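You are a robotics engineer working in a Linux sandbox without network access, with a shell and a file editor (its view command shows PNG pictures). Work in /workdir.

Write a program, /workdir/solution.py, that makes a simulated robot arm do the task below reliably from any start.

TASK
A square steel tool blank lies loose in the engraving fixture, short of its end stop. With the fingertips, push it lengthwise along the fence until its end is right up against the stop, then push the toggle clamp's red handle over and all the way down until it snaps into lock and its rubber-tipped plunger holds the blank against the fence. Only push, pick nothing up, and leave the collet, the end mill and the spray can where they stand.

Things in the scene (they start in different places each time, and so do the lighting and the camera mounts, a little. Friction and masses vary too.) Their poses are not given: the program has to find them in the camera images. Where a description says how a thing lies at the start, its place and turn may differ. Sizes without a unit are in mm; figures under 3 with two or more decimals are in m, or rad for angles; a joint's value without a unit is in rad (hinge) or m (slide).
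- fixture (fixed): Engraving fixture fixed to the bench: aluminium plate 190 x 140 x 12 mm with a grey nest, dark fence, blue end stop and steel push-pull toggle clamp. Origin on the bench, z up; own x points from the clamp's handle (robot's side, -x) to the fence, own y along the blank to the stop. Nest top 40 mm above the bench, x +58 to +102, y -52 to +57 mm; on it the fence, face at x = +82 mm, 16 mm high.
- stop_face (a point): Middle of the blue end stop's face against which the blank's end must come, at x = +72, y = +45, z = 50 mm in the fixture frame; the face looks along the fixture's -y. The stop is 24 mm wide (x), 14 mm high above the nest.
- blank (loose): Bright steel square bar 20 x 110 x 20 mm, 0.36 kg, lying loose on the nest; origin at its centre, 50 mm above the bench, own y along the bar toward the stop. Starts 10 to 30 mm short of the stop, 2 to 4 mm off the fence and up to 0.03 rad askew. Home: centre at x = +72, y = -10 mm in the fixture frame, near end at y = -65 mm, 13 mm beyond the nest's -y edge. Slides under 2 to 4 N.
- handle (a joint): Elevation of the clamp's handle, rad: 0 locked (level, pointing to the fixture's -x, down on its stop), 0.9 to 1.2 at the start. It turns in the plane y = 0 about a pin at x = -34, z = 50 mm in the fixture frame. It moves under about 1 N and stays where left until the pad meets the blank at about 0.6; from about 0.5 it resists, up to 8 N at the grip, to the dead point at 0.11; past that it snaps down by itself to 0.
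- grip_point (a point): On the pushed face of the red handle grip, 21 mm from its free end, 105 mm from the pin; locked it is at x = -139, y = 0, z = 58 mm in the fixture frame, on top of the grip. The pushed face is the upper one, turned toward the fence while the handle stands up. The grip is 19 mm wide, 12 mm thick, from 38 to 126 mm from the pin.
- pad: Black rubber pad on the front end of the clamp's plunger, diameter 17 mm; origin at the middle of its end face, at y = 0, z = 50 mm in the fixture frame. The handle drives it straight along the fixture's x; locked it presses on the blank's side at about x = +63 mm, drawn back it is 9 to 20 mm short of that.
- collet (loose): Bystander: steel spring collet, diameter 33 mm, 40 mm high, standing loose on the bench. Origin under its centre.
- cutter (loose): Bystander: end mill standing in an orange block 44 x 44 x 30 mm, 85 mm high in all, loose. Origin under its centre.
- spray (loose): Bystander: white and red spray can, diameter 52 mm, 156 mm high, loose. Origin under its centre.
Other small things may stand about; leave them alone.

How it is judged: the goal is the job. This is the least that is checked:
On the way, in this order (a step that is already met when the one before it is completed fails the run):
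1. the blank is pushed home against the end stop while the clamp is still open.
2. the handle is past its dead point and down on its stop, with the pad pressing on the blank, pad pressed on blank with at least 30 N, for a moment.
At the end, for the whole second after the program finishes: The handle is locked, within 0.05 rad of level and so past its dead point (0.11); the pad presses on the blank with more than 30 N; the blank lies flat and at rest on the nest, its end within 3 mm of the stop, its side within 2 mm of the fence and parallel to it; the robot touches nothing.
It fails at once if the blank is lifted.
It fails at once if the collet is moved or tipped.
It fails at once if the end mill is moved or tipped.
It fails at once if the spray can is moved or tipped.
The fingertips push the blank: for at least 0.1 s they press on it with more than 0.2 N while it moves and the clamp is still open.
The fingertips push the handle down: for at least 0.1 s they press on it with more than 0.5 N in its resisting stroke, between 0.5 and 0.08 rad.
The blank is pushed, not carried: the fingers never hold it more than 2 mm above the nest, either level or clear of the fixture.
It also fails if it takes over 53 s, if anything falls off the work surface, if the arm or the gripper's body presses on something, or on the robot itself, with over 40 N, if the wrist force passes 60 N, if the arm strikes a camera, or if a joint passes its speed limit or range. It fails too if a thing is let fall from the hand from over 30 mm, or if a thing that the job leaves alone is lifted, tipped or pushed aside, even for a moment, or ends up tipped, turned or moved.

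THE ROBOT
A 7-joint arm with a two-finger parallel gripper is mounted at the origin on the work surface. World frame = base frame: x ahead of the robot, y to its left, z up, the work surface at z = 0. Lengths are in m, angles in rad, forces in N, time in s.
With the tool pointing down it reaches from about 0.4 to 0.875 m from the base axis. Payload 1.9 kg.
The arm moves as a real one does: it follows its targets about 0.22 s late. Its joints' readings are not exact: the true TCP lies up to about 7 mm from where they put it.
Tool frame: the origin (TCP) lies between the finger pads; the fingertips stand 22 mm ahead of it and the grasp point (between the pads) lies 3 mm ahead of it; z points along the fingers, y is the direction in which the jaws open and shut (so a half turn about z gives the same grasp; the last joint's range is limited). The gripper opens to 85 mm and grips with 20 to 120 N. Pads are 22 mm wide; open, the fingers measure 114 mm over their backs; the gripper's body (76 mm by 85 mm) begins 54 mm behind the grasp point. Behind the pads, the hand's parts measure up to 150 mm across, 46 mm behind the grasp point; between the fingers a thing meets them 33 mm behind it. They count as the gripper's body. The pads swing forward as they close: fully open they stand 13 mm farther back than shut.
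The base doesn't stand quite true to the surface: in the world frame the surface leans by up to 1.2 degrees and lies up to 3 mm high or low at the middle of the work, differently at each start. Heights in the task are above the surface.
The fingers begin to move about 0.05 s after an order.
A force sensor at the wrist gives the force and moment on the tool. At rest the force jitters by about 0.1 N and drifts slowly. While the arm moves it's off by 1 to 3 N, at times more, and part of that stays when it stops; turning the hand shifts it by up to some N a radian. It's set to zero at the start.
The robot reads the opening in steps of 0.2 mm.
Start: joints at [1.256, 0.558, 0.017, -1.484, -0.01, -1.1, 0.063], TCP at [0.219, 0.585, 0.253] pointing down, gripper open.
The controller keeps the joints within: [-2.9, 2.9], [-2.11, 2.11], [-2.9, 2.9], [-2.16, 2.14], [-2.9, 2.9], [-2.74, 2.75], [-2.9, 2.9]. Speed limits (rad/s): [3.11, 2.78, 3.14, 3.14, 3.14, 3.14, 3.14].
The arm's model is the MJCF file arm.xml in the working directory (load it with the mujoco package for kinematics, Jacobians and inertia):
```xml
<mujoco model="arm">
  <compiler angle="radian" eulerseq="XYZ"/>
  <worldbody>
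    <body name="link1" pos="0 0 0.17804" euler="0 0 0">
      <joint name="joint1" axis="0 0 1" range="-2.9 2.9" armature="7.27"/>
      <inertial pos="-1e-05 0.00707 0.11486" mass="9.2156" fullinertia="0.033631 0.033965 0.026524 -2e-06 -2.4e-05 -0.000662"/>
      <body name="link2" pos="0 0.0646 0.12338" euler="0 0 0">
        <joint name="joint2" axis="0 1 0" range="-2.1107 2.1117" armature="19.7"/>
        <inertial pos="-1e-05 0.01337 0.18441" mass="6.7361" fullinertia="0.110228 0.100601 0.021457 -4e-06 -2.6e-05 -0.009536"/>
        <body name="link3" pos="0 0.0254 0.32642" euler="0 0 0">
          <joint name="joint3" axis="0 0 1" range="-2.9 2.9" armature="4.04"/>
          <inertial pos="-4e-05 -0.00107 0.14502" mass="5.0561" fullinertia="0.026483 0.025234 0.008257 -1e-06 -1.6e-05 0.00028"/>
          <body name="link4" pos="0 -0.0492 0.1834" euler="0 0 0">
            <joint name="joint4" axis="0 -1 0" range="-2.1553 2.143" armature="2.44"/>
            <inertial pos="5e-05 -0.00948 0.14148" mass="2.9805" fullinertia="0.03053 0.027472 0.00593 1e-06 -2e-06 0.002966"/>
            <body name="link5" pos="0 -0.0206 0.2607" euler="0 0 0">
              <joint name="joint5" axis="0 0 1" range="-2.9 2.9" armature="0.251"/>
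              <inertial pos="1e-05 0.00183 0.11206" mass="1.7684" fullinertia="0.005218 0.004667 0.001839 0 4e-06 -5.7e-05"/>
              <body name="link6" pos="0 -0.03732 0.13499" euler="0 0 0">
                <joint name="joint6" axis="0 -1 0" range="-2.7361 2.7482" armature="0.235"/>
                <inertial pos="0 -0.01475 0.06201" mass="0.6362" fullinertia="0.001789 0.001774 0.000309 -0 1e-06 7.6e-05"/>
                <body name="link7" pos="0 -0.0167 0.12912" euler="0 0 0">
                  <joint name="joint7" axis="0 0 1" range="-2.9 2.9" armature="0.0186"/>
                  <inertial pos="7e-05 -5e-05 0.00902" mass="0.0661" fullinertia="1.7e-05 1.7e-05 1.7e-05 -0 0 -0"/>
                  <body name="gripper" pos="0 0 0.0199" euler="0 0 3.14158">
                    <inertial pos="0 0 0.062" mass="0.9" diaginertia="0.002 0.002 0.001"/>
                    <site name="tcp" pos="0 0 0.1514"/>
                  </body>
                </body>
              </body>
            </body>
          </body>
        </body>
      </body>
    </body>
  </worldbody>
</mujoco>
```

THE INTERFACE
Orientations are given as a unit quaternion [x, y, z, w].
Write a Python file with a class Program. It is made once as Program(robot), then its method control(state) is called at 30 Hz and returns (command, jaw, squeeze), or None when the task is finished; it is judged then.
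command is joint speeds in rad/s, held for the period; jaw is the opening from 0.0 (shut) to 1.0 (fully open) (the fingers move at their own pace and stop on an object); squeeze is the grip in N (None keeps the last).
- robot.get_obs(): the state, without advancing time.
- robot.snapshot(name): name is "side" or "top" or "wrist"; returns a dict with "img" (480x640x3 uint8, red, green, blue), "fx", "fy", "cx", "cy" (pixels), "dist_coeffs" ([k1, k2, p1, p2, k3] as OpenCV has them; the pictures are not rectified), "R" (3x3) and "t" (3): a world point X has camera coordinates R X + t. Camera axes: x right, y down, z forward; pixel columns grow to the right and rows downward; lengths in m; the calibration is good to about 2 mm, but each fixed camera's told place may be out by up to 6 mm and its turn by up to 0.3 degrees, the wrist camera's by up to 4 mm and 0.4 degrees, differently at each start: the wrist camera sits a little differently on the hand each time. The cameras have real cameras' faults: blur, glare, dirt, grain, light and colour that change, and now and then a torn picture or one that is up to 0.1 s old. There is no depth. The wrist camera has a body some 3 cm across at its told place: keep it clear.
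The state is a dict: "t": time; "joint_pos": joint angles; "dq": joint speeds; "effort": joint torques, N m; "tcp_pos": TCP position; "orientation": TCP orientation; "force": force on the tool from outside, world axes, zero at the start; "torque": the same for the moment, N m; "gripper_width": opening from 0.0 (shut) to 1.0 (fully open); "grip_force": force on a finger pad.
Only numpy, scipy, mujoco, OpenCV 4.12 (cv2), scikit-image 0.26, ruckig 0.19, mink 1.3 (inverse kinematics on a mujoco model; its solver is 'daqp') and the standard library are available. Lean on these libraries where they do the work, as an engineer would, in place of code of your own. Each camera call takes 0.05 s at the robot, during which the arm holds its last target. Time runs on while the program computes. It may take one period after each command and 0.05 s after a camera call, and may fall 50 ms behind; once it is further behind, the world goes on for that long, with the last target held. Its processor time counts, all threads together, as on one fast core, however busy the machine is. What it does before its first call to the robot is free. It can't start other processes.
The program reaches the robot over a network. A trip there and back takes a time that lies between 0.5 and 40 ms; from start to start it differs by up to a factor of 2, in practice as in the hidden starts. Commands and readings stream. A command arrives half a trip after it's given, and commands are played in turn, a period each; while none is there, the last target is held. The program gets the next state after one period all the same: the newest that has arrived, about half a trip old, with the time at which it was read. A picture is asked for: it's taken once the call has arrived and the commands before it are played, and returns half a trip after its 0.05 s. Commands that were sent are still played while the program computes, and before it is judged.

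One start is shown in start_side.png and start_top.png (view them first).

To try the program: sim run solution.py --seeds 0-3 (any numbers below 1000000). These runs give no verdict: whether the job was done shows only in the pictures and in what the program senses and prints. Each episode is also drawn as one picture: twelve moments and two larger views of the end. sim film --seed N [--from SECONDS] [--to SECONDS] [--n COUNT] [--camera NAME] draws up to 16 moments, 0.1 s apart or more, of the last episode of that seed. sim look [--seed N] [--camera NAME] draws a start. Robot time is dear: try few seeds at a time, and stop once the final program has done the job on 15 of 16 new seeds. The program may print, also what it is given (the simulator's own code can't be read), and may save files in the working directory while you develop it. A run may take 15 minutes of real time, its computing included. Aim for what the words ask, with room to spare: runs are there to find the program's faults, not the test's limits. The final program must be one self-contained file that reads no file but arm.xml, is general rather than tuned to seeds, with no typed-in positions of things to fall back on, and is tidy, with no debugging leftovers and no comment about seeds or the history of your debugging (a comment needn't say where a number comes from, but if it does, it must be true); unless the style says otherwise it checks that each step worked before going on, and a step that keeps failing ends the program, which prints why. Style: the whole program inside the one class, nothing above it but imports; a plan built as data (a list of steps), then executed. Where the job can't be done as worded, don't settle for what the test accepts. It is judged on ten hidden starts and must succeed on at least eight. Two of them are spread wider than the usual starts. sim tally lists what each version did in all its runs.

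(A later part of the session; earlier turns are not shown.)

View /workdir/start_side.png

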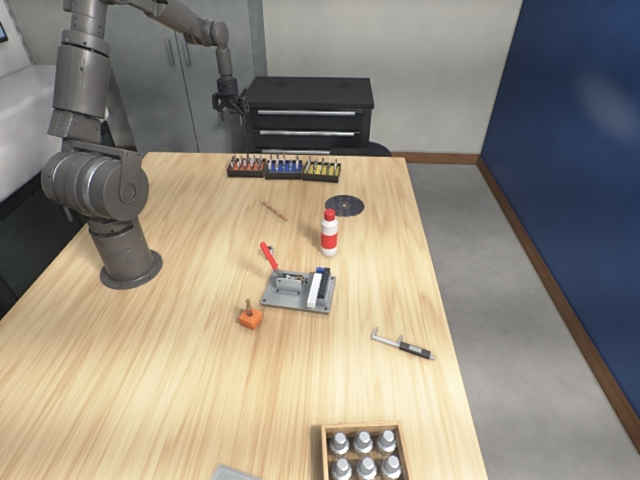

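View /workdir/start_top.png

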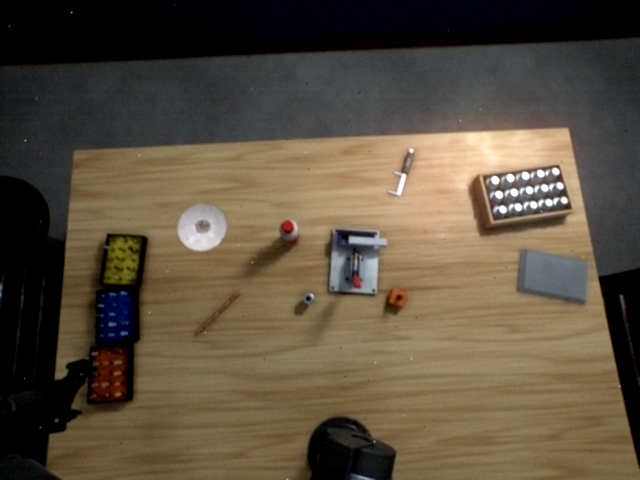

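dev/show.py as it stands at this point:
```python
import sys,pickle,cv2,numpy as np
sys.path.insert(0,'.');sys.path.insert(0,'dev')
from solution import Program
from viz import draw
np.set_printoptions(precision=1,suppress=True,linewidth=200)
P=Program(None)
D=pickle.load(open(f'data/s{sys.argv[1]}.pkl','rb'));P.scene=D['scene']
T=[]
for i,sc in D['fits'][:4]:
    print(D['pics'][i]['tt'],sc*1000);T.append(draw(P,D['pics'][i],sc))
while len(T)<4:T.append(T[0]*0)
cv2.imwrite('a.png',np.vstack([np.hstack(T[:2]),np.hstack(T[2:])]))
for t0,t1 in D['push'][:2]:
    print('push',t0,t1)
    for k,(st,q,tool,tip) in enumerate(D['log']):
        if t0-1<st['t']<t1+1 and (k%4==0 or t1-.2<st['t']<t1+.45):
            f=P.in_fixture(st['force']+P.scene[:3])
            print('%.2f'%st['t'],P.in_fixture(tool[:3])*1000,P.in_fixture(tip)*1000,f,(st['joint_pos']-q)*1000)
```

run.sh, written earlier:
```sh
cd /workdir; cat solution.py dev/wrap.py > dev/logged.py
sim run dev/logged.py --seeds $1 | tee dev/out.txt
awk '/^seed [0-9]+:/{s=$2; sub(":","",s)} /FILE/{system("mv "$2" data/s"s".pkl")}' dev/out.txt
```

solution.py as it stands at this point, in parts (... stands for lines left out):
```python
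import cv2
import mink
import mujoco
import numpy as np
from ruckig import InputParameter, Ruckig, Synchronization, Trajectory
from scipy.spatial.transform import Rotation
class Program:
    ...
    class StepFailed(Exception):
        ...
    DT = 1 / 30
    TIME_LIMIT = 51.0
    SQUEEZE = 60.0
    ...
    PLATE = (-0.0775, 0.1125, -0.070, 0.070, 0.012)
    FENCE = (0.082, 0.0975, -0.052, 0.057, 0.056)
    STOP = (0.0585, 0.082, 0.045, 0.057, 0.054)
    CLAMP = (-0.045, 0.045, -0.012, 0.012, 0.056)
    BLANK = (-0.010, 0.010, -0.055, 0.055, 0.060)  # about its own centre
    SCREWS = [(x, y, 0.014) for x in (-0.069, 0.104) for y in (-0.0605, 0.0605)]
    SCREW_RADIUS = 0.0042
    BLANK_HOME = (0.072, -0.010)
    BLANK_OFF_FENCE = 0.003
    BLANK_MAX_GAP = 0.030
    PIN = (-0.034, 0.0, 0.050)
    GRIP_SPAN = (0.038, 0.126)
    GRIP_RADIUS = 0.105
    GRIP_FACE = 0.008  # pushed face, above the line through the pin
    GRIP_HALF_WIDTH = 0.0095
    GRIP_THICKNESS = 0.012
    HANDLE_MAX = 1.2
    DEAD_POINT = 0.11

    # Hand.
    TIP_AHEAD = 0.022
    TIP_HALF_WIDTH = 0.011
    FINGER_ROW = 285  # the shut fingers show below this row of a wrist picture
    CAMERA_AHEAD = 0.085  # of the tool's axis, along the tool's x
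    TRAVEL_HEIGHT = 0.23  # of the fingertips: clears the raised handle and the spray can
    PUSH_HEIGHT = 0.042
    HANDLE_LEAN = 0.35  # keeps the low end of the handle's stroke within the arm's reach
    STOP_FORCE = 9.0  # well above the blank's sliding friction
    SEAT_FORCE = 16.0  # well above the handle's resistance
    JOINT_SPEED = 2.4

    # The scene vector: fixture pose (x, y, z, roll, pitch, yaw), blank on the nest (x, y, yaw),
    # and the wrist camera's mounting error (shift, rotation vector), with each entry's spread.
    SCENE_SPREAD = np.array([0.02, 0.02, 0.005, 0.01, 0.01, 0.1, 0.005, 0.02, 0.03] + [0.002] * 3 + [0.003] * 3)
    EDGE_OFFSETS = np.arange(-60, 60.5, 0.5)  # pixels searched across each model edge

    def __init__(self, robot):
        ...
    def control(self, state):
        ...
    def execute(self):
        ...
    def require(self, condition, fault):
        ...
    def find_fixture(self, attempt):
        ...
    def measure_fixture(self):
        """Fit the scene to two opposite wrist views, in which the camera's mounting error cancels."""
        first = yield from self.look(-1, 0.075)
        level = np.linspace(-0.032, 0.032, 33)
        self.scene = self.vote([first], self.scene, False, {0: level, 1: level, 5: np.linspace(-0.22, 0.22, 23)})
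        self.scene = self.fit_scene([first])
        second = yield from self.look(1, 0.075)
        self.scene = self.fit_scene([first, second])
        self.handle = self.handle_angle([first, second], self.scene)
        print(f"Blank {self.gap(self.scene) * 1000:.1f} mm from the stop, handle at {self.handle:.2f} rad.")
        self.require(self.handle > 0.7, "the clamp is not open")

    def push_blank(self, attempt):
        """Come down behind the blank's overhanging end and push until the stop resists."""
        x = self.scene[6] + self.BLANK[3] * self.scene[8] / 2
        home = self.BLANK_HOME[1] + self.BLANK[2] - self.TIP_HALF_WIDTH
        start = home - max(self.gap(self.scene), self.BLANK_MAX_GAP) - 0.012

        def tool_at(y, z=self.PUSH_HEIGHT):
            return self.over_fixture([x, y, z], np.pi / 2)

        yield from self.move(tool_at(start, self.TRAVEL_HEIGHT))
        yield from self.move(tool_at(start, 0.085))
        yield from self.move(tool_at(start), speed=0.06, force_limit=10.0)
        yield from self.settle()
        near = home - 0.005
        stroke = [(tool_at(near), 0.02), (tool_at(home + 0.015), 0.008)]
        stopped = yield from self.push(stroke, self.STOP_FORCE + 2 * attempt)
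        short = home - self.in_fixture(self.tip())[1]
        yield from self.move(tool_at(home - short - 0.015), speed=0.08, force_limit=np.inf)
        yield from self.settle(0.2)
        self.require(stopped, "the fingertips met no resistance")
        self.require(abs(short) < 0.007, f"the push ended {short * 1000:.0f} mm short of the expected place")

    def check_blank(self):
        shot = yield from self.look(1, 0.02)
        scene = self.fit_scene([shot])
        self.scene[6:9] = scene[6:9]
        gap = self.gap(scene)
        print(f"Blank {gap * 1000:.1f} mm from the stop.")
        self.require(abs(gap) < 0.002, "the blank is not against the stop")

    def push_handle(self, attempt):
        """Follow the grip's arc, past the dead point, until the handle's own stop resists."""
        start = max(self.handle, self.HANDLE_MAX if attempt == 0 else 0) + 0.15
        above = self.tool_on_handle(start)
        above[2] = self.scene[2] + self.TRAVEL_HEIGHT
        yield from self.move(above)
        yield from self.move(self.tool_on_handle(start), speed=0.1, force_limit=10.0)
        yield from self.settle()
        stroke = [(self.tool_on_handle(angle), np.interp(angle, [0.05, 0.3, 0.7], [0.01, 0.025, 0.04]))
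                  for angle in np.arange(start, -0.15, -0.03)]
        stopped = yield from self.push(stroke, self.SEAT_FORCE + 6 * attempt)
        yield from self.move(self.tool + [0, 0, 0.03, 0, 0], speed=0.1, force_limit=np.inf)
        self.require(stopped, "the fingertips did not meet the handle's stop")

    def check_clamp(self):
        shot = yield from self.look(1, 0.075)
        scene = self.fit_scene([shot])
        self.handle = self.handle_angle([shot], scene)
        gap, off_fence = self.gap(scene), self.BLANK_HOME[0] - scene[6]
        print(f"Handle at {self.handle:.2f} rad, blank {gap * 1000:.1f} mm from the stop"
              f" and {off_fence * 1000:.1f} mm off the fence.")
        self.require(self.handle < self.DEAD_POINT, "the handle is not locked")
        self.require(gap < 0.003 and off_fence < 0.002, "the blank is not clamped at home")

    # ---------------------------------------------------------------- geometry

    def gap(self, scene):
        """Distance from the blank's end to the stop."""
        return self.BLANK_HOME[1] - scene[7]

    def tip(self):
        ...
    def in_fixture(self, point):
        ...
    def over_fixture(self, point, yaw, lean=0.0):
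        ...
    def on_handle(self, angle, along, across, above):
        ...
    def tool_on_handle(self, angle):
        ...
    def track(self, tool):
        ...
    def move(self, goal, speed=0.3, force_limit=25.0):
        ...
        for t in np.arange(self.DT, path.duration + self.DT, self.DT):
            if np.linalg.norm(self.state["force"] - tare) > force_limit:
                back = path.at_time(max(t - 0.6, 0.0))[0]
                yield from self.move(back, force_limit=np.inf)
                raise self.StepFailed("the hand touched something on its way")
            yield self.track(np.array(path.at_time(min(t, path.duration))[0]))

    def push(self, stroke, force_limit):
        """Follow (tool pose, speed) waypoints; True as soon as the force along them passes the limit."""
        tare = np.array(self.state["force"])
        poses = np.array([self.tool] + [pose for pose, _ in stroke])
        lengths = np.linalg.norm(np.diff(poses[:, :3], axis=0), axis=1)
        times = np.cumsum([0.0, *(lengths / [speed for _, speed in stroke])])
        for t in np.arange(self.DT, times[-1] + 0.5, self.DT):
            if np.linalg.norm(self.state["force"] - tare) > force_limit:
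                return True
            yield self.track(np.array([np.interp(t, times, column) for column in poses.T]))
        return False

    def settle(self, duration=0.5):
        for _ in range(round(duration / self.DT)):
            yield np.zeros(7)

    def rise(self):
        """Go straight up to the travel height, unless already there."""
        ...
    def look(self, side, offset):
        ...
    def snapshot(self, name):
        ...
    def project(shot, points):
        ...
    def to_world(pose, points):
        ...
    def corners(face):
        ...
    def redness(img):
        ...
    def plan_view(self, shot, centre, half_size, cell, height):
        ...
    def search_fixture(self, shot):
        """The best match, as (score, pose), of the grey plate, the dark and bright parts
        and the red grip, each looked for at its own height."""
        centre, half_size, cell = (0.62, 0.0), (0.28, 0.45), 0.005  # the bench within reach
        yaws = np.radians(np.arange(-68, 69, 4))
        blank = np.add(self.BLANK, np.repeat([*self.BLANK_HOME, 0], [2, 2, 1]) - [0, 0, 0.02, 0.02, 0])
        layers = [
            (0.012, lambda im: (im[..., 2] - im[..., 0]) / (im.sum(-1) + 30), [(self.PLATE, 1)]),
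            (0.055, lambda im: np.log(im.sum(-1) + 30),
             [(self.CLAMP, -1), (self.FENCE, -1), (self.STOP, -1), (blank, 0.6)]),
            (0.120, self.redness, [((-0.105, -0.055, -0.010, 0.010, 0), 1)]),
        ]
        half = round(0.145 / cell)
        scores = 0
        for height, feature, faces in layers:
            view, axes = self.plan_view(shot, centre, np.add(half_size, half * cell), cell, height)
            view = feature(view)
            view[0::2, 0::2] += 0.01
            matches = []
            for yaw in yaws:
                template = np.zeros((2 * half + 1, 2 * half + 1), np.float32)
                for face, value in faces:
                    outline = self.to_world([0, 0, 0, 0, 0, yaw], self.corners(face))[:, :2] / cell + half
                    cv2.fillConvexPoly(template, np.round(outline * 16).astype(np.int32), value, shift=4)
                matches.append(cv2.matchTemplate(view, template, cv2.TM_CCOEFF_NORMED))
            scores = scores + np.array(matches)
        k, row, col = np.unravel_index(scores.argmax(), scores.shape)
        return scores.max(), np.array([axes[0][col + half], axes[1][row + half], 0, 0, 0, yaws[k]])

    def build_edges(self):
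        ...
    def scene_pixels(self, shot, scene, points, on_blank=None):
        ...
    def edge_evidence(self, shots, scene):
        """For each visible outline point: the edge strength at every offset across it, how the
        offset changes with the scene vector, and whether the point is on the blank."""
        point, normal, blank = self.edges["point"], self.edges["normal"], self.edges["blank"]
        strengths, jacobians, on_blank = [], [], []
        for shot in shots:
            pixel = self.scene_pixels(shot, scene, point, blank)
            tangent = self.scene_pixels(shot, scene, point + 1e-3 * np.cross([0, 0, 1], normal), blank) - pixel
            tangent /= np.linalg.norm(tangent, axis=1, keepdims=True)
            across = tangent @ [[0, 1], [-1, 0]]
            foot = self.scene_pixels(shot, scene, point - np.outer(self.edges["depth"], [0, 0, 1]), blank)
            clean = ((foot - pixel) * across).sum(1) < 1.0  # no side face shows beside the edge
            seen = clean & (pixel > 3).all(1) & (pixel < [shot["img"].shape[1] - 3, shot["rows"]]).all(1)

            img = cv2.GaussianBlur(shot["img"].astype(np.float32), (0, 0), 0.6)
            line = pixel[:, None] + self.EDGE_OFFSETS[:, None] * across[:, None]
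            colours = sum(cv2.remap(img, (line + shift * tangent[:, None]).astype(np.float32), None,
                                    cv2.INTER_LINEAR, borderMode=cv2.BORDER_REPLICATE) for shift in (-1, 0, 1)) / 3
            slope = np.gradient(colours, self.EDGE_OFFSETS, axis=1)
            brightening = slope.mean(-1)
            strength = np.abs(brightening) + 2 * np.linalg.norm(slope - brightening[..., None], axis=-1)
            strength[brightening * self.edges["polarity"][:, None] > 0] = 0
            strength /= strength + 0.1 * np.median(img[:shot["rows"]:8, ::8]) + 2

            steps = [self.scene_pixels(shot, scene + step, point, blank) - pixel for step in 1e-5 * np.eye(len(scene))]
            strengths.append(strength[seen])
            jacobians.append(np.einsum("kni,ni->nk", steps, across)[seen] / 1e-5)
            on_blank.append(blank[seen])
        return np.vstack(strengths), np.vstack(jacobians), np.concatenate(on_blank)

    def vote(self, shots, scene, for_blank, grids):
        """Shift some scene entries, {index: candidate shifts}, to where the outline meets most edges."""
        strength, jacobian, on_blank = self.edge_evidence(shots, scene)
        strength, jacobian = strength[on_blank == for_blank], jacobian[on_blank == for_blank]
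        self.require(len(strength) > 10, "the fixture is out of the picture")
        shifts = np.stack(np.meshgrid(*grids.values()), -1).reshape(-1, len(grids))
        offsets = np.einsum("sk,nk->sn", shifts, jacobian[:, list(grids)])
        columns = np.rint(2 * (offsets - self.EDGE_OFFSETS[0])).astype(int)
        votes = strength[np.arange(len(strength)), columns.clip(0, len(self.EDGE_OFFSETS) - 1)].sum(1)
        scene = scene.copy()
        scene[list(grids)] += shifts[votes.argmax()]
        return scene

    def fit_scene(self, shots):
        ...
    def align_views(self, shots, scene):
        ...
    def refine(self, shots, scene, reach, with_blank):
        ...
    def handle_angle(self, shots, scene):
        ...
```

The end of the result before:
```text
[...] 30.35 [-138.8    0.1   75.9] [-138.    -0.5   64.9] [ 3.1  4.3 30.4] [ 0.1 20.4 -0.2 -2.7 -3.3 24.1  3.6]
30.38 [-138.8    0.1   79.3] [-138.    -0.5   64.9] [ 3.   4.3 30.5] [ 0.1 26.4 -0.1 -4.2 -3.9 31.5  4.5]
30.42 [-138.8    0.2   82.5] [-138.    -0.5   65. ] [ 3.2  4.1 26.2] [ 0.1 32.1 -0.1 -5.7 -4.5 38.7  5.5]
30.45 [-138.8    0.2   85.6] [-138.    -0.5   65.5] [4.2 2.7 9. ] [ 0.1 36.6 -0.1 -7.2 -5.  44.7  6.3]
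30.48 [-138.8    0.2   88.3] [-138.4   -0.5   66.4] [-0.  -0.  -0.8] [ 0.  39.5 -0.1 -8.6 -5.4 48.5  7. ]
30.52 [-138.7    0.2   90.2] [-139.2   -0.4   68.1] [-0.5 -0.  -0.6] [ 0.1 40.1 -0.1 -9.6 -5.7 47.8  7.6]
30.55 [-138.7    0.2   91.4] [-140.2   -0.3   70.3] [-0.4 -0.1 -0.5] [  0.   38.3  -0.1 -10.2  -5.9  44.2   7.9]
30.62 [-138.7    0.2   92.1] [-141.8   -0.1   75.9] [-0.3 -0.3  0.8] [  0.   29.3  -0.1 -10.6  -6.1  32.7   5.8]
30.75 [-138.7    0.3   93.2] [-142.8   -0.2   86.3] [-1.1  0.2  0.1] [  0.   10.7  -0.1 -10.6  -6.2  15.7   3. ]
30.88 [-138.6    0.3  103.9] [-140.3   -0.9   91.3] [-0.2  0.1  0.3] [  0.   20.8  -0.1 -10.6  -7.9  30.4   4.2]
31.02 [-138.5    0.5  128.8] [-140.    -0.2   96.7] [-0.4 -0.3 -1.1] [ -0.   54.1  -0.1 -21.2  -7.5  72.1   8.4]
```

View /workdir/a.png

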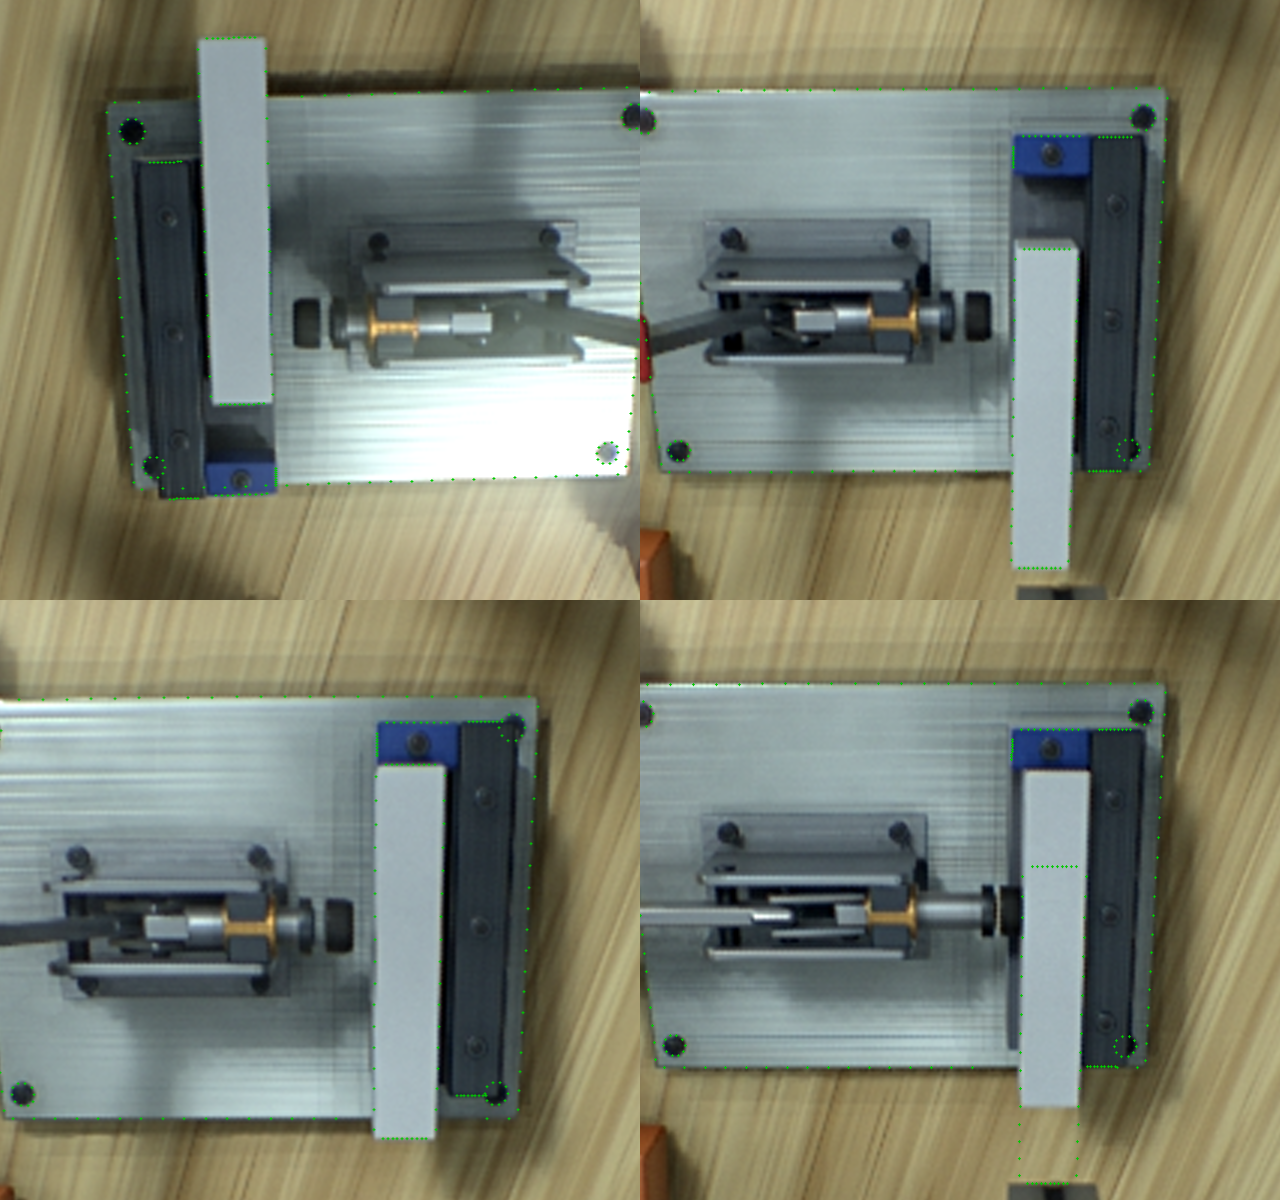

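```bash
cd /workdir; cat > dev/ed.py <<'E'
s=open('solution.py').read()
def rep(a,b):
    global s
    assert a in s,a
    s=s.replace(a,b)
def between(a,b,new):
    global s
    i=s.index(a);j=s.index(b,i);s=s[:i]+new+s[j:]
def save(): open('solution.py','w').write(s)
E
python - <<'E'
exec(open('dev/ed.py').read())
between('        offsets = np.einsum("sk','        scene = scene.copy()\n        scene[list','''        votes = np.zeros(len(shifts))
        for profile, rates in zip(strength, jacobian[:, list(grids)]):
            columns = 2 * (np.einsum("sk,k->s", shifts, rates) - self.EDGE_OFFSETS[0]) + 0.5
            votes += profile.take(columns.astype(int), mode="clip")
''')
rep('''            seen = clean & (pixel''','''            seen = (clean | (self.edges["polarity"] != 0)) & (pixel''')
rep('''            strength[brightening * self.edges["polarity"][:, None] > 0] = 0
''','''            strength[(brightening * self.edges["polarity"][:, None] > 0) | (line[..., 1] > shot["rows"])] = 0
''')
rep('''        yield from self.move(tool_at(start, self.TRAVEL_HEIGHT))
        yield from self.move(tool_at(start, 0.085))
        yield from self.move(tool_at(start), speed=0.06, force_limit=10.0)
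        yield from self.settle()
        near = home - 0.005
        stroke = [(tool_at(near), 0.02), (tool_at(home + 0.015), 0.008)]
        stopped = yield from self.push(stroke, self.STOP_FORCE + 2 * attempt)
''','''        # Joints stick when they reverse, which would lift or dip the fingertips during the push.
        # A radial lead-in leaves them already moving the way the push needs.
        radial = tool_at(home - 0.015) * [1, 1, 0, 0, 0]
        radial /= np.linalg.norm(radial)
        lead_in = np.copysign(0.018, radial @ (tool_at(home) - tool_at(start))) * radial
        yield from self.move(tool_at(start, self.TRAVEL_HEIGHT) - lead_in)
        yield from self.move(tool_at(start, 0.085) - lead_in)
        yield from self.move(tool_at(start) - lead_in, speed=0.06, force_limit=10.0)
        yield from self.move(tool_at(start), speed=0.08, force_limit=10.0)
        yield from self.settle()
        limit = self.STOP_FORCE + 3 * attempt
        stopped = yield from self.push([(tool_at(home - 0.005), 0.02, limit), (tool_at(home + 0.015), 0.007, limit)])
''')
between("        stroke = [(self.tool_on_handle(angle)","        yield from self.move(self.tool + [0, 0, 0.03",'''        stroke = [(self.tool_on_handle(angle),
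                   np.interp(angle, [0.05, 0.3, 0.7], [0.007, 0.028, 0.04]),
                   np.interp(angle, [0.05, 0.12], [self.SEAT_FORCE, self.STROKE_FORCE]) + 5 * attempt)
                  for angle in np.arange(start, -0.15, -0.03)]
        stopped = yield from self.push(stroke)
''')
rep("    SEAT_FORCE = 16.0  # well above the handle's resistance\n","    STROKE_FORCE = 18.0  # well above the handle's resistance\n    SEAT_FORCE = 7.0  # past the dead point only the handle's stop resists\n")
between("    def push(self","    def settle",'''    def push(self, stroke):
        """Follow (tool pose, speed, force limit) waypoints; True if the force ends the stroke."""
        tare = np.array(self.state["force"])
        poses, speeds, limits = zip(*stroke)
        poses = np.array([self.tool, *poses])
        times = np.cumsum([0.0, *(np.linalg.norm(np.diff(poses[:, :3], axis=0), axis=1) / speeds)])

        def pose_at(t):
            return np.array([np.interp(t, times, column) for column in poses.T])

        for t in np.arange(self.DT, times[-1] + 0.5, self.DT):
            if np.linalg.norm(self.state["force"] - tare) > np.interp(t, times[1:], limits):
                yield self.track(pose_at(t - 0.4))  # the target runs ahead of the arm: take that back
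                return True
            yield self.track(pose_at(t))
        return False

''')
rep("shot = yield from self.look(1, 0.02)","shot = yield from self.look(1, 0.04)")
rep("shot = yield from self.look(1, 0.075)","shot = yield from self.look(1, 0.05)")
save()
E
cat > dev/refit.py <<'E'
import sys,time,pickle,cv2,numpy as np
sys.path.insert(0,'.');sys.path.insert(0,'dev')
from solution import Program
np.set_printoptions(precision=1,suppress=True,linewidth=200)
P=Program(None)
def go():
  for k in sys.argv[1:]:
    D=pickle.load(open(f'data/s{k}.pkl','rb'));C=D['pics'];t=time.process_time()
    sc,pose=P.search_fixture(C[0]);P.scene=np.r_[pose,np.zeros(9)];level = np.linspace(-0.032, 0.032, 33)
    P.scene=P.vote([C[1]],P.scene,False, {0: level, 1: level, 5: np.linspace(-0.22, 0.22, 23)})
    P.scene=P.fit_scene([C[1]]);P.scene=P.fit_scene(C[1:3])
    print(k,'%.2f'%sc,(pose-P.scene[:6])[[0,1,5]]*1000,P.scene*1000,'sup %.2f'%P.refine(C[1:3],P.scene,1.5,True)[1],'%.2f'%P.handle_angle(C[1:3],P.scene),end=' | ')
    for c in C[3:]:
        s=P.fit_scene([c]);print(s[6:9]*1000,'%.2f %.2f'%(P.refine([c],s,1.5,True)[1],P.handle_angle([c],s)),end=' ')
    print('%.1fs'%(time.process_time()-t))
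go()
E
python dev/refit.py 1 1; bash dev/run.sh 0,2 2>&1 || true
```

```text
1 2.14 [ -8.8   5.9 -31.4] [538.8  19.1  -0.    5.4  -7.3 310.7  68.8 -31.5  -7.3  -2.1   0.5   0.2  -2.7  -0.4   0.2] sup 0.96 0.96 | [68.2 -9.9  1.3] 0.95 0.96 [72.1 -9.8  0.8] 0.97 -0.02 [72.1 -9.8  0.6] 0.97 -0.02 0.8s
1 2.14 [ -8.8   5.9 -31.4] [538.8  19.1  -0.    5.4  -7.3 310.7  68.8 -31.5  -7.3  -2.1   0.5   0.2  -2.7  -0.4   0.2] sup 0.96 0.96 | [68.2 -9.9  1.3] 0.95 0.96 [72.1 -9.8  0.8] 0.97 -0.02 [72.1 -9.8  0.6] 0.97 -0.02 0.8s
seed 0: ran (31.32 s, 0.42 s of it while the program computed)
  peaks (forces smoothed over 0.04 s; joint_speed as a share of its limit): {'wrist_N': 12.73, 'joint_speed': 0.6}
  printed:
    Blank 12.0 mm from the stop, handle at 0.88 rad.
    Blank -0.4 mm from the stop.
    Handle at -0.04 rad, blank -0.4 mm from the stop and -0.2 mm off the fence.
    Done: the blank is home and the clamp is locked.
    FILE data/r_050a0064.pkl
seed 2: ran (30.57 s, 0.53 s of it while the program computed)
  peaks (forces smoothed over 0.04 s; joint_speed as a share of its limit): {'wrist_N': 14.0, 'joint_speed': 0.6}
  printed:
    Blank 15.6 mm from the stop, handle at 1.06 rad.
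    Blank -0.2 mm from the stop.
    Handle at -0.02 rad, blank -0.4 mm from the stop and -0.1 mm off the fence.
    Done: the blank is home and the clamp is locked.
    FILE data/r_034023da.pkl
seed 0 drawn, picture: /workdir/pics/film_7_0.png
seed 2 drawn, picture: /workdir/pics/film_7_2.png
2 run
```

```bash
cd /workdir; cat > dev/summ.py <<'E'
import sys,pickle,cv2,numpy as np
sys.path.insert(0,'.')
from solution import Program
np.set_printoptions(precision=1,suppress=True,linewidth=200)
P=Program(None);T=[]
for k in sys.argv[1:]:
    D=pickle.load(open(f'data/s{k}.pkl','rb'));P.scene=D['scene'];L=D['log']
    t=np.array([l[0]['t'] for l in L]);tip=np.array([P.in_fixture(l[3]) for l in L])*1000;F=np.array([l[0]['force'] for l in L]);Q=np.array([l[0]['joint_pos'] for l in L])
    gap=P.gap(D['fits'][1][1])*1000
    a,b=D['push'][0];m=(t>=a)&(t<=b+.3);c=m&(tip[:,1]>-76.5-gap);f=np.linalg.norm(F-F[m][0],axis=1)
    s=f'{k}: fix {P.scene[:6]*1000} blank push: x0 {D["fits"][1][1][6]*1000:.1f} x {tip[c,0].min():.1f}..{tip[c,0].max():.1f} z {tip[c,2].min():.1f}..{tip[c,2].max():.1f} yend {tip[m,1].max():.1f} slideF {f[c&(t<b-.4)].max():.1f} pk {f[m].max():.1f} after {D["fits"][2][1][6:9]*1000}'
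    a,b=D['push'][-1];m=(t>=a)&(t<=b+.3);f=np.linalg.norm(F-F[m][0],axis=1)
    print(s,f'| handle: y {tip[m,1].min():.1f}..{tip[m,1].max():.1f} zend {tip[m,2].min():.1f} res {f[m&(t<b-.4)].max():.1f} last {f[(t>b-.6)&(t<b-.3)].max():.1f} pk {f[m].max():.1f} q4 {Q[:,3].min():.2f} q7 {abs(Q[:,6]).max():.2f}')
    T.append(cv2.putText(cv2.resize(D['pics'][-1]['img'][90:270,90:410,::-1],None,fx=1.5,fy=1.5,interpolation=cv2.INTER_CUBIC),k,(5,25),0,.8,(255,0,0),2))
while len(T)%4:T.append(T[0]*0)
cv2.imwrite('a.png',np.vstack([np.hstack(T[i:i+4]) for i in range(0,len(T),4)]))
E
python dev/summ.py 0 2; sim film --seed 0 --from 10 --to 27 --n 16 --camera wrist
```

```text
0: fix [ 625.1  -78.6    3.1   19.8  -10.5 -343.1] blank push: x0 69.3 x 69.9..70.1 z 42.8..42.9 yend -77.0 slideF 1.7 pk 10.3 after [69.5 -9.6  5.5] | handle: y -3.4..0.6 zend 62.7 res 7.5 last 0.5 pk 12.9 q4 -1.79 q7 1.84
2: fix [ 539.1   59.1   -1.2   16.2  -19.7 -294.1] blank push: x0 69.1 x 68.9..69.0 z 42.8..42.8 yend -77.6 slideF 1.4 pk 11.6 after [68.3 -9.8 -6.8] | handle: y -3.1..0.9 zend 65.7 res 8.6 last 0.4 pk 14.2 q4 -1.92 q7 2.04
picture: /workdir/pics/part_0_0.png
```

View /workdir/pics/part_0_0.png

View /workdir/pics/film_7_2.png

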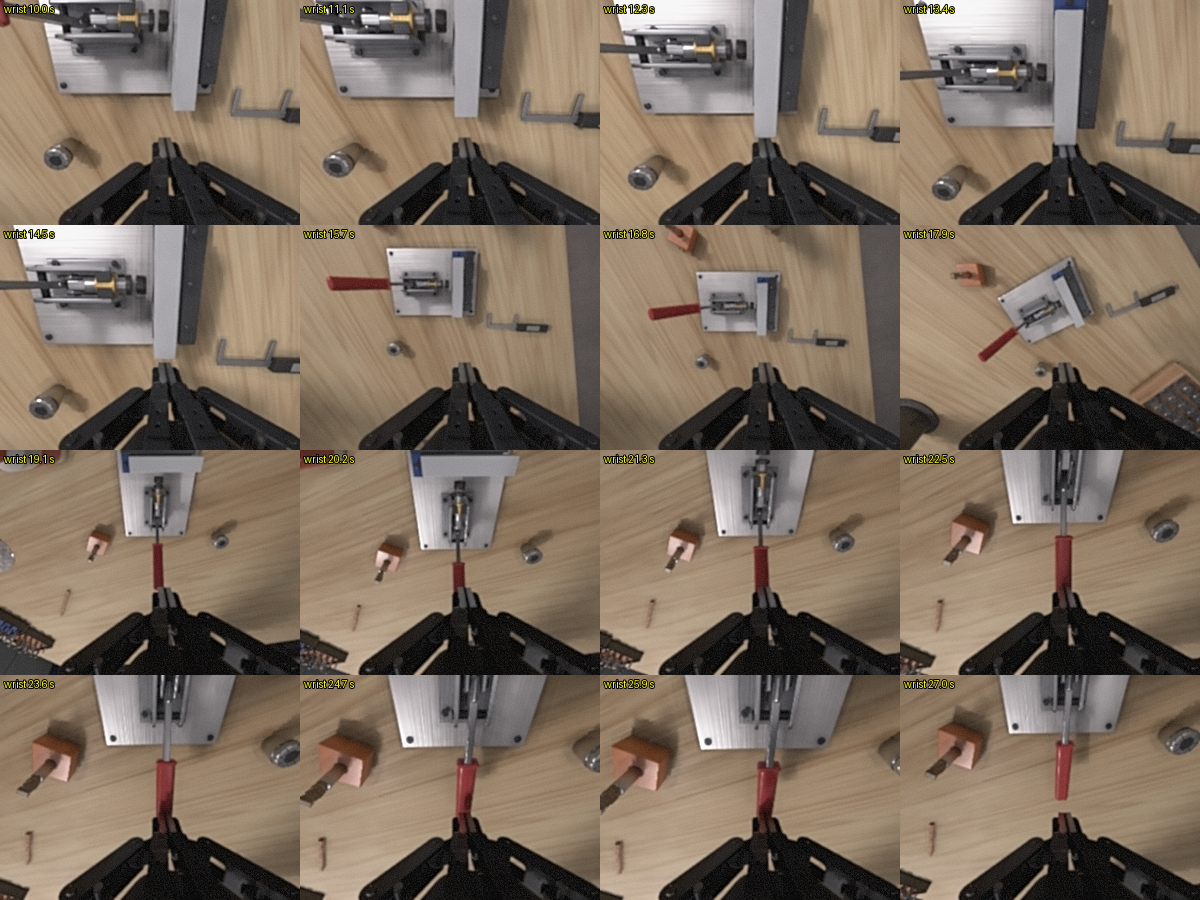

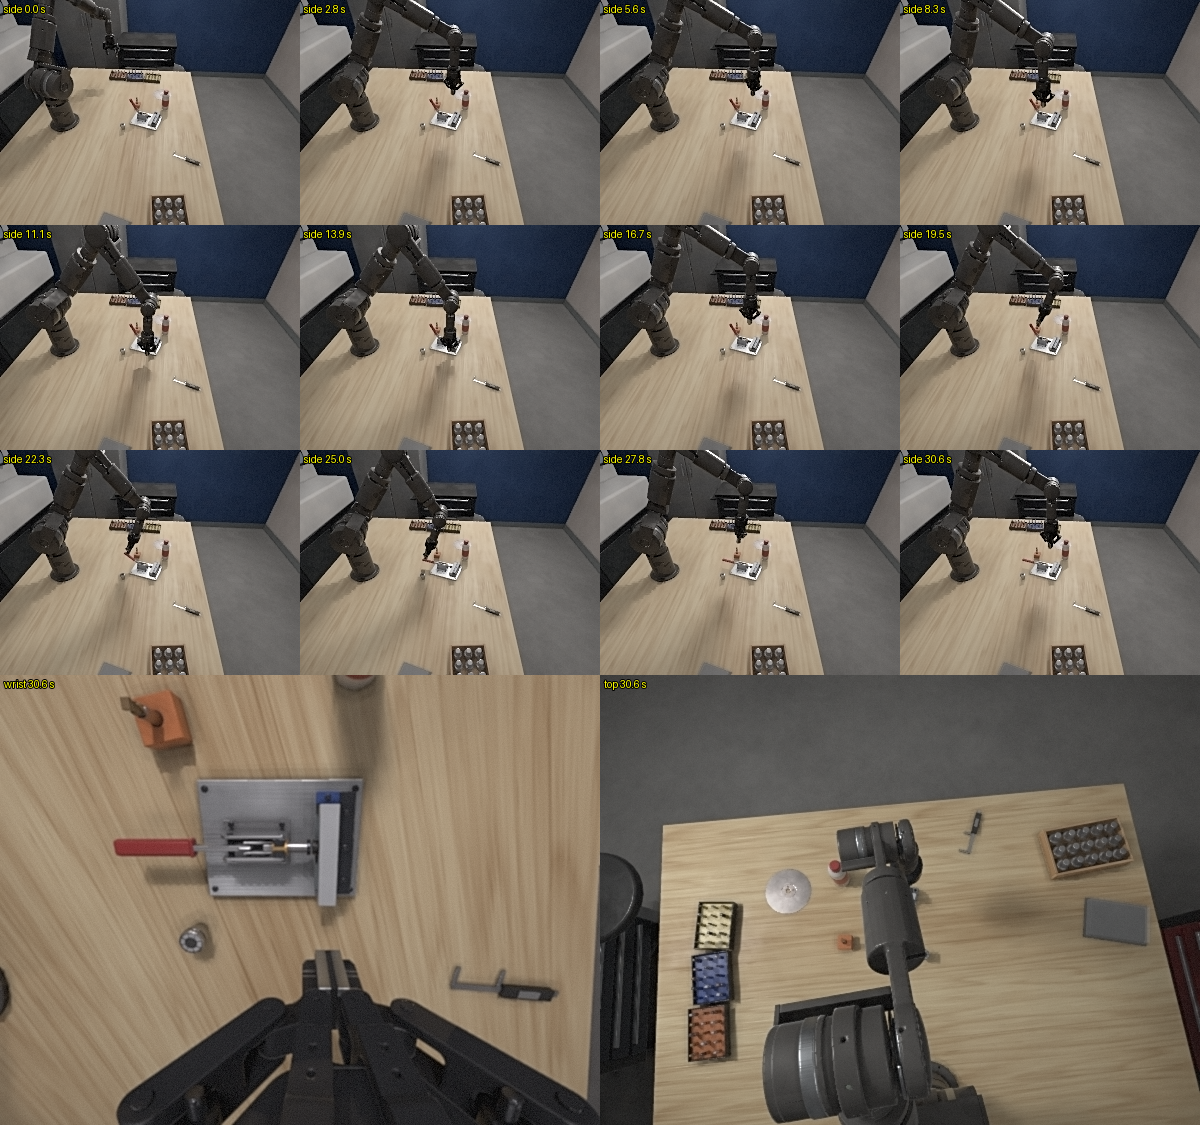

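```bash
cd /workdir; python - <<'E'
exec(open('dev/ed.py').read())
between("    def check_blank","        gap = self.gap(scene)",'''    def check_blank(self):
        scene, _ = yield from self.inspect()
        self.scene[6:9] = scene[6:9]
''')
between("        shot = yield from self.look(1, 0.05)","        gap, off_fence",'''        scene, self.handle = yield from self.inspect()
''')
rep('''    # ---------------------------------------------------------------- geometry''','''    def inspect(self):
        """The scene and the handle's angle from a new wrist view, or another if that is unreadable."""
        for offset in (0.045, 0.08, 0.01):
            shot = yield from self.look(1, offset)
            try:
                scene = self.fit_scene([shot])
                return scene, self.handle_angle([shot], scene)
            except self.StepFailed as fault:
                print(f"Unreadable wrist view: {fault}.")
        raise self.StepFailed("no wrist view could be read")

    # ---------------------------------------------------------------- geometry''')
rep("self.handle > 0.7,","self.handle > self.PAD_MEETS_BLANK,")
rep("    DEAD_POINT = 0.11\n","    PAD_MEETS_BLANK = 0.6\n    DEAD_POINT = 0.11\n")
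rep("view[0::2, 0::2] += 0.01","view[::2, ::2] += 0.01  # keeps the correlation defined on featureless ground")
save()
E
cat > dev/stress.py <<'E'
import sys,time,pickle,cv2,numpy as np
sys.path.insert(0,'.')
from solution import Program
np.set_printoptions(precision=1,suppress=True,linewidth=200)
P=Program(None);rng=np.random.default_rng(0)
def deg(c,mode):
    im=c['img'].astype(np.float32)
    if mode=='bright': im=im*1.7
    if mode=='dark': im=im*.3+rng.normal(0,4,im.shape)
    if mode=='blur': im=cv2.GaussianBlur(im,(0,0),1.6)
    if mode=='warm': im=im*[1.15,.95,.7]
    if mode=='cold': im=im*[.8,1,1.25]
    if mode=='glare':
        y,x=np.mgrid[:480,:640];im=im+200*np.exp(-((x-rng.uniform(220,400))**2+(y-rng.uniform(140,240))**2)/2/45**2)[...,None]
    return dict(c,img=im.clip(0,255).astype(np.uint8))
for k in sys.argv[1:]:
    D=pickle.load(open(f'data/s{k}.pkl','rb'))
    for mode in ['none','bright','dark','blur','warm','cold','glare']:
      C=[deg(c,mode) for c in D['pics']]
      try:
        sc,pose=P.search_fixture(C[0]);P.scene=np.r_[pose,np.zeros(9)];level = np.linspace(-0.032, 0.032, 33)
        P.scene=P.vote([C[1]],P.scene,False, {0: level, 1: level, 5: np.linspace(-0.22, 0.22, 23)})
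        P.scene=P.fit_scene([C[1]]);P.scene=P.fit_scene(C[1:3])
        if mode=='none':ref=P.scene.copy()
        print(k,'%6s %.2f'%(mode,sc),(pose-ref[:6])[[0,1,5]]*1000,(P.scene-ref)[[0,1,2,5,6,7]]*1000,'sup %.2f'%P.refine(C[1:3],P.scene,1.5,True)[1],'%.2f'%P.handle_angle(C[1:3],P.scene),end=' | ')
        for c in C[3:5]:
            s=P.fit_scene([c]);print(s[6:8]*1000,'%.2f %.2f'%(P.refine([c],s,1.5,True)[1],P.handle_angle([c],s)),end=' ')
        print()
      except P.StepFailed as e: print(k,mode,'FAIL',e)
E
python dev/stress.py 0 1 2; python dev/show.py 2 | sed -n '/push 2\|push 19/,$p' | cut -c1-150 | awk 'NR%2'
```

```text
0   none 2.18 [-5.1 -1.4 -6. ] [0. 0. 0. 0. 0. 0.] sup 0.85 0.88 | [69.5 -9.6] 0.90 0.96 [72.2 -9.6] 0.91 -0.04 
0 bright FAIL the fixture's model fits only 54% of its outline
0   dark 2.12 [-5.1 -1.4 -6. ] [-0.  -0.   0.  -0.   0.1  0.1] sup 0.88 0.90 | [69.5 -9.7] 0.89 0.96 [72.3 -9.5] 0.90 -0.04 
0   blur 2.22 [-5.1 -1.4 -6. ] [ 0.  -0.1 -0.  -1.2  0.2 -0.1] sup 0.82 0.90 | [69.9 -9.7] 0.85 0.94 [72.2 -9.7] 0.93 -0.04 
0   warm 2.12 [-5.1 -1.4 -6. ] [-0.  -0.   0.  -0.4  0.   0.3] sup 0.86 0.88 | [69.6 -9.5] 0.87 0.96 [72.5 -9.4] 0.88 -0.04 
0   cold 2.07 [-5.1 -1.4 -6. ] [-0.1 -0.3  0.4  0.6  0.   0. ] sup 0.78 0.88 | [ 69.5 -10. ] 0.89 0.96 [ 72.2 -10.1] 0.88 -0.04 
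0  glare 1.92 [-5.1 -1.4 -6. ] [ 0.1 -0.2 -0.3 -0.8 -0.2 -0.3] sup 0.70 0.88 | [70.4 -9.1] 0.85 0.90 [71.3 -8.5] 0.76 -0.02 
1   none 2.14 [ -8.8   5.9 -31.4] [0. 0. 0. 0. 0. 0.] sup 0.96 0.96 | [68.2 -9.9] 0.95 0.96 [72.1 -9.8] 0.97 -0.02 
1 bright 2.11 [ -8.8   5.9 -31.4] [-0.   0.   0.1 -0.3  0.1 -0.1] sup 0.90 0.98 | [68.3 -9.9] 0.95 1.00 [72.2 -9.8] 0.97 0.00 
1   dark 2.13 [ -8.8   5.9 -31.4] [-0.1  0.   0.1  0.5 -0.1 -0. ] sup 0.94 0.96 | [ 68.1 -10. ] 0.93 0.98 [ 72.1 -10.1] 0.95 -0.02 
1   blur 2.15 [ -8.8   5.9 -31.4] [-0.   0.  -0.2 -0.2 -0.   0.3] sup 0.93 0.96 | [68.2 -9.8] 0.94 0.98 [72.2 -9.6] 0.94 0.00 
1   warm 2.08 [ -8.8   5.9 -31.4] [-0.  -0.   0.5 -0.4 -0.   0. ] sup 0.93 0.98 | [ 68.2 -10.1] 0.92 0.98 [72.1 -9.8] 0.94 -0.02 
1   cold 2.05 [ -8.8   5.9 -31.4] [-0.   0.  -0.2  0.1  0.  -0. ] sup 0.96 0.96 | [ 68.2 -10. ] 0.95 0.96 [ 72.2 -10.1] 0.96 -0.02 
1  glare 1.88 [ -8.8   5.9 -31.4] [-0.   0.1  0.3 -0.3 -0.   0.3] sup 0.93 0.98 | [ 68.1 -10.1] 0.96 0.94 [72.1 -9.3] 0.95 -0.02 
2   none 1.87 [  0.9  -9.1 -55. ] [0. 0. 0. 0. 0. 0.] sup 0.93 1.06 | [68.3 -9.8] 0.96 1.06 [72.1 -9.6] 0.97 -0.02 
2 bright 1.83 [  0.9  -9.1 -55. ] [-0.1  0.1 -0.1 -1.   0.   0.3] sup 0.90 1.04 | [68.4 -9.7] 0.96 1.08 [72.3 -9.3] 0.97 0.00 
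2   dark 1.81 [  0.9  -9.1 -55. ] [-0.1  0.   0.   0.9  0.  -0.1] sup 0.92 1.06 | [68.2 -9.8] 0.91 1.08 [72.1 -9.8] 0.95 -0.02 
2   blur 1.95 [  0.9  -9.1 -55. ] [ 0.  -0.   0.4 -0.2 -0.   0.4] sup 0.87 1.06 | [ 68.2 -10.1] 0.85 1.08 [72.2 -9.4] 0.93 0.00 
2   warm 1.84 [  0.9  -9.1 -55. ] [-0.1 -0.   0.5  0.3 -0.1  0.1] sup 0.90 1.06 | [68.2 -9.6] 0.93 1.06 [72.1 -9.5] 0.94 -0.02 
2   cold 1.81 [  0.9  -9.1 -55. ] [-0.   0.1 -0.5 -0.1  0.1 -0. ] sup 0.94 1.06 | [68.3 -9.9] 0.94 1.06 [72.1 -9.8] 0.95 0.00 
2  glare 1.77 [  0.9  -9.1 -55. ] [-0.   0.   0.  -0.4  0.1  0.2] sup 0.79 1.04 | [68.2 -9.8] 0.95 1.06 [72.1 -9.6] 0.97 -0.02 
push 19.8583 25.225
19.02 [-39.9   0.2 170.4] [-37.9   0.8 195.1] [-0.4 -0.3 -0.6] [  0.1 -28.6  -0.9  24.2  -2.3 -49.4   8.7]
19.29 [-40.2   0.  156.2] [-39.2   0.  169. ] [ 0.  -0.5 -0.2] [ -0.  -15.7  -0.9  10.9  -1.3 -25.    4.4]
19.56 [-40.2   0.  156.2] [-39.6  -0.3 158.2] [-0.1 -0.1 -0.2] [-0.  -2.5 -0.9  1.8 -0.2 -3.1  0.6]
19.82 [-40.2   0.  156.2] [-39.5  -0.2 157.4] [-0.2 -0.2  0.2] [-0.  -1.9 -0.9  0.7 -0.1 -0.3  0.1]
20.09 [-50.7   0.  155. ] [-42.1  -1.2 155.3] [-0.1  0.   0.2] [ -7.1  11.3  -0.9  23.5  -2.7 -13.5  -3. ]
20.36 [-61.2   0.  152.7] [-50.8  -2.7 153.8] [-0.  -0.5 -0. ] [-11.5  11.8  -0.9  26.8  -3.3 -17.1  -3.9]
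20.62 [-71.3   0.  149.3] [-61.5  -0.7 152.9] [-0.4  0.  -0.2] [ -7.5   6.9  -0.9  26.6  -3.5 -18.7  -2.6]
20.89 [-81.   0. 145.] [-71.7  -0.2 149.5] [-0.  -0.5 -0. ] [ -6.4   4.8  -0.9  25.9  -3.8 -20.   -1.9]
21.16 [-90.3  -0.  139.7] [-81.3  -0.2 145. ] [ 0.5 -0.3 -0.5] [ -6.3   2.5  -0.9  25.   -4.  -21.   -1.3]
21.43 [-98.9   0.  133.5] [-90.5  -0.2 139.6] [ 0.7 -0.2  0.2] [ -6.1   0.2  -0.9  23.8  -4.2 -22.2  -0.6]
21.69 [-106.9   -0.   126.4] [-99.1  -0.2 133.3] [ 0.4 -0.4  0.5] [ -5.8  -2.1  -0.9  22.2  -4.3 -23.   -0. ]
21.96 [-113.9    0.   119. ] [-107.     0.4  126.8] [ 0.7 -1.   0.4] [ -5.2  -5.8   0.3  19.7  -4.4 -22.7   0.8]
22.23 [-119.7   -0.   111.5] [-113.2    0.9  120.8] [ 0.9 -0.6  0.4] [ -4.4 -10.7   0.4  16.9  -4.1 -21.5   2.2]
22.49 [-124.5   -0.   104.1] [-119.7    0.7  111.8] [-0.3  1.3  4.4] [ -3.6  -8.4   0.4  14.5  -3.4 -20.7   2.9]
22.76 [-128.4    0.    96.8] [-124.4    0.7  104.2] [-0.1  1.2  7. ] [ -2.9  -9.    0.4  12.2  -3.3 -19.3   2.9]
23.02 [-131.6    0.    89.7] [-128.1    0.7   97. ] [0.1 1.1 8.4] [ -2.4  -9.7   0.4  10.3  -3.2 -17.9   3. ]
23.29 [-133.9    0.    83.7] [-131.1    0.6   90. ] [0.4 1.1 6.8] [ -1.8  -9.2   0.4   7.8  -2.8 -14.8   3. ]
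23.56 [-135.4   -0.    78.8] [-133.3    0.6   83.9] [1.3 1.1 4. ] [ -1.2  -8.    0.4   5.6  -2.3 -11.    2.5]
23.82 [-136.5    0.    75. ] [-134.9    0.5   79. ] [1.4 0.5 1.6] [-0.9 -6.5  0.4  4.  -1.9 -8.2  1.8]
24.09 [-137.2   -0.    71.9] [-136.4    0.3   75.1] [-0.2 -0.   0.1] [-0.7 -5.4  0.4  2.5 -1.5 -7.   1.4]
24.36 [-137.8    0.    69.5] [-136.9    0.4   72.2] [-0.2 -0.2  0.2] [-0.4 -4.7  0.4  2.1 -1.1 -5.3  1.1]
24.62 [-138.1   -0.    67.4] [-137.3    0.5   69.8] [ 0.1 -0.2  0.2] [-0.3 -4.3  0.4  1.8 -1.  -4.4  0.9]
24.89 [-138.5    0.    65.6] [-137.7    0.5   67.8] [ 0.1 -0.3  0.1] [-0.3 -4.   0.4  1.6 -0.8 -3.8  0.9]
25.06 [-138.6    0.    64.4] [-137.9    0.5   66.6] [-0.2 -0.3  0. ] [-0.2 -4.   0.4  1.5 -0.8 -3.8  0.9]
25.12 [-138.7   -0.    63.9] [-137.9    0.5   66.1] [0.1 0.1 0.9] [-0.2 -4.   0.4  1.5 -0.8 -3.7  0.9]
25.19 [-138.3   -0.    66.2] [-138.     0.5   65.8] [1.2 0.1 8.3] [ 0.1  0.5  0.4  0.1  0.3  1.9 -0.6]
25.26 [-138.3    0.    66.5] [-138.     0.5   65.7] [ 2.1  0.2 14. ] [ 0.2  1.4  0.4  0.   0.4  2.7 -0.9]
25.32 [-138.3    0.    68.6] [-138.     0.5   65.7] [ 2.   0.2 13.9] [ 0.1  5.1  0.4 -0.6  1.1  7.  -2.1]
25.39 [-138.2    0.1   73.5] [-138.     0.5   65.7] [ 2.   0.3 13.9] [ 0.1 13.9  0.4 -2.2  2.8 17.2 -4.8]
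25.46 [-138.1    0.2   80. ] [-138.     0.5   65.7] [ 2.   0.1 13.9] [ 0.  25.5  0.4 -4.4  5.  30.7 -8.4]
25.52 [-137.9    0.3   86.6] [-138.2    0.4   66.2] [0.7 0.  0.1] [ -0.   36.1   0.5  -7.1   7.1  43.2 -12. ]
25.59 [-137.8    0.4   92.3] [-139.9    0.    69.2] [-0.5 -0.1 -0.3] [ -0.   41.4   0.5  -9.5   8.9  45.9 -13.1]
25.66 [-137.8    0.5   95.5] [-141.3   -0.1   74.4] [-0.1 -0.2  0.2] [ -0.   37.5   0.4 -10.9   9.9  40.5 -11.5]
25.82 [-137.7    0.5   96.5] [-142.2    0.3   89.1] [-1.1 -0.5  0.5] [ -0.   11.    0.4 -10.1   9.   16.1  -4.8]
26.09 [-137.2    1.   125.3] [-138.9    0.6   98.7] [-0.2 -0.6 -0.1] [ -0.2  44.4   0.5 -15.7   9.1  57.1 -13.7]
```

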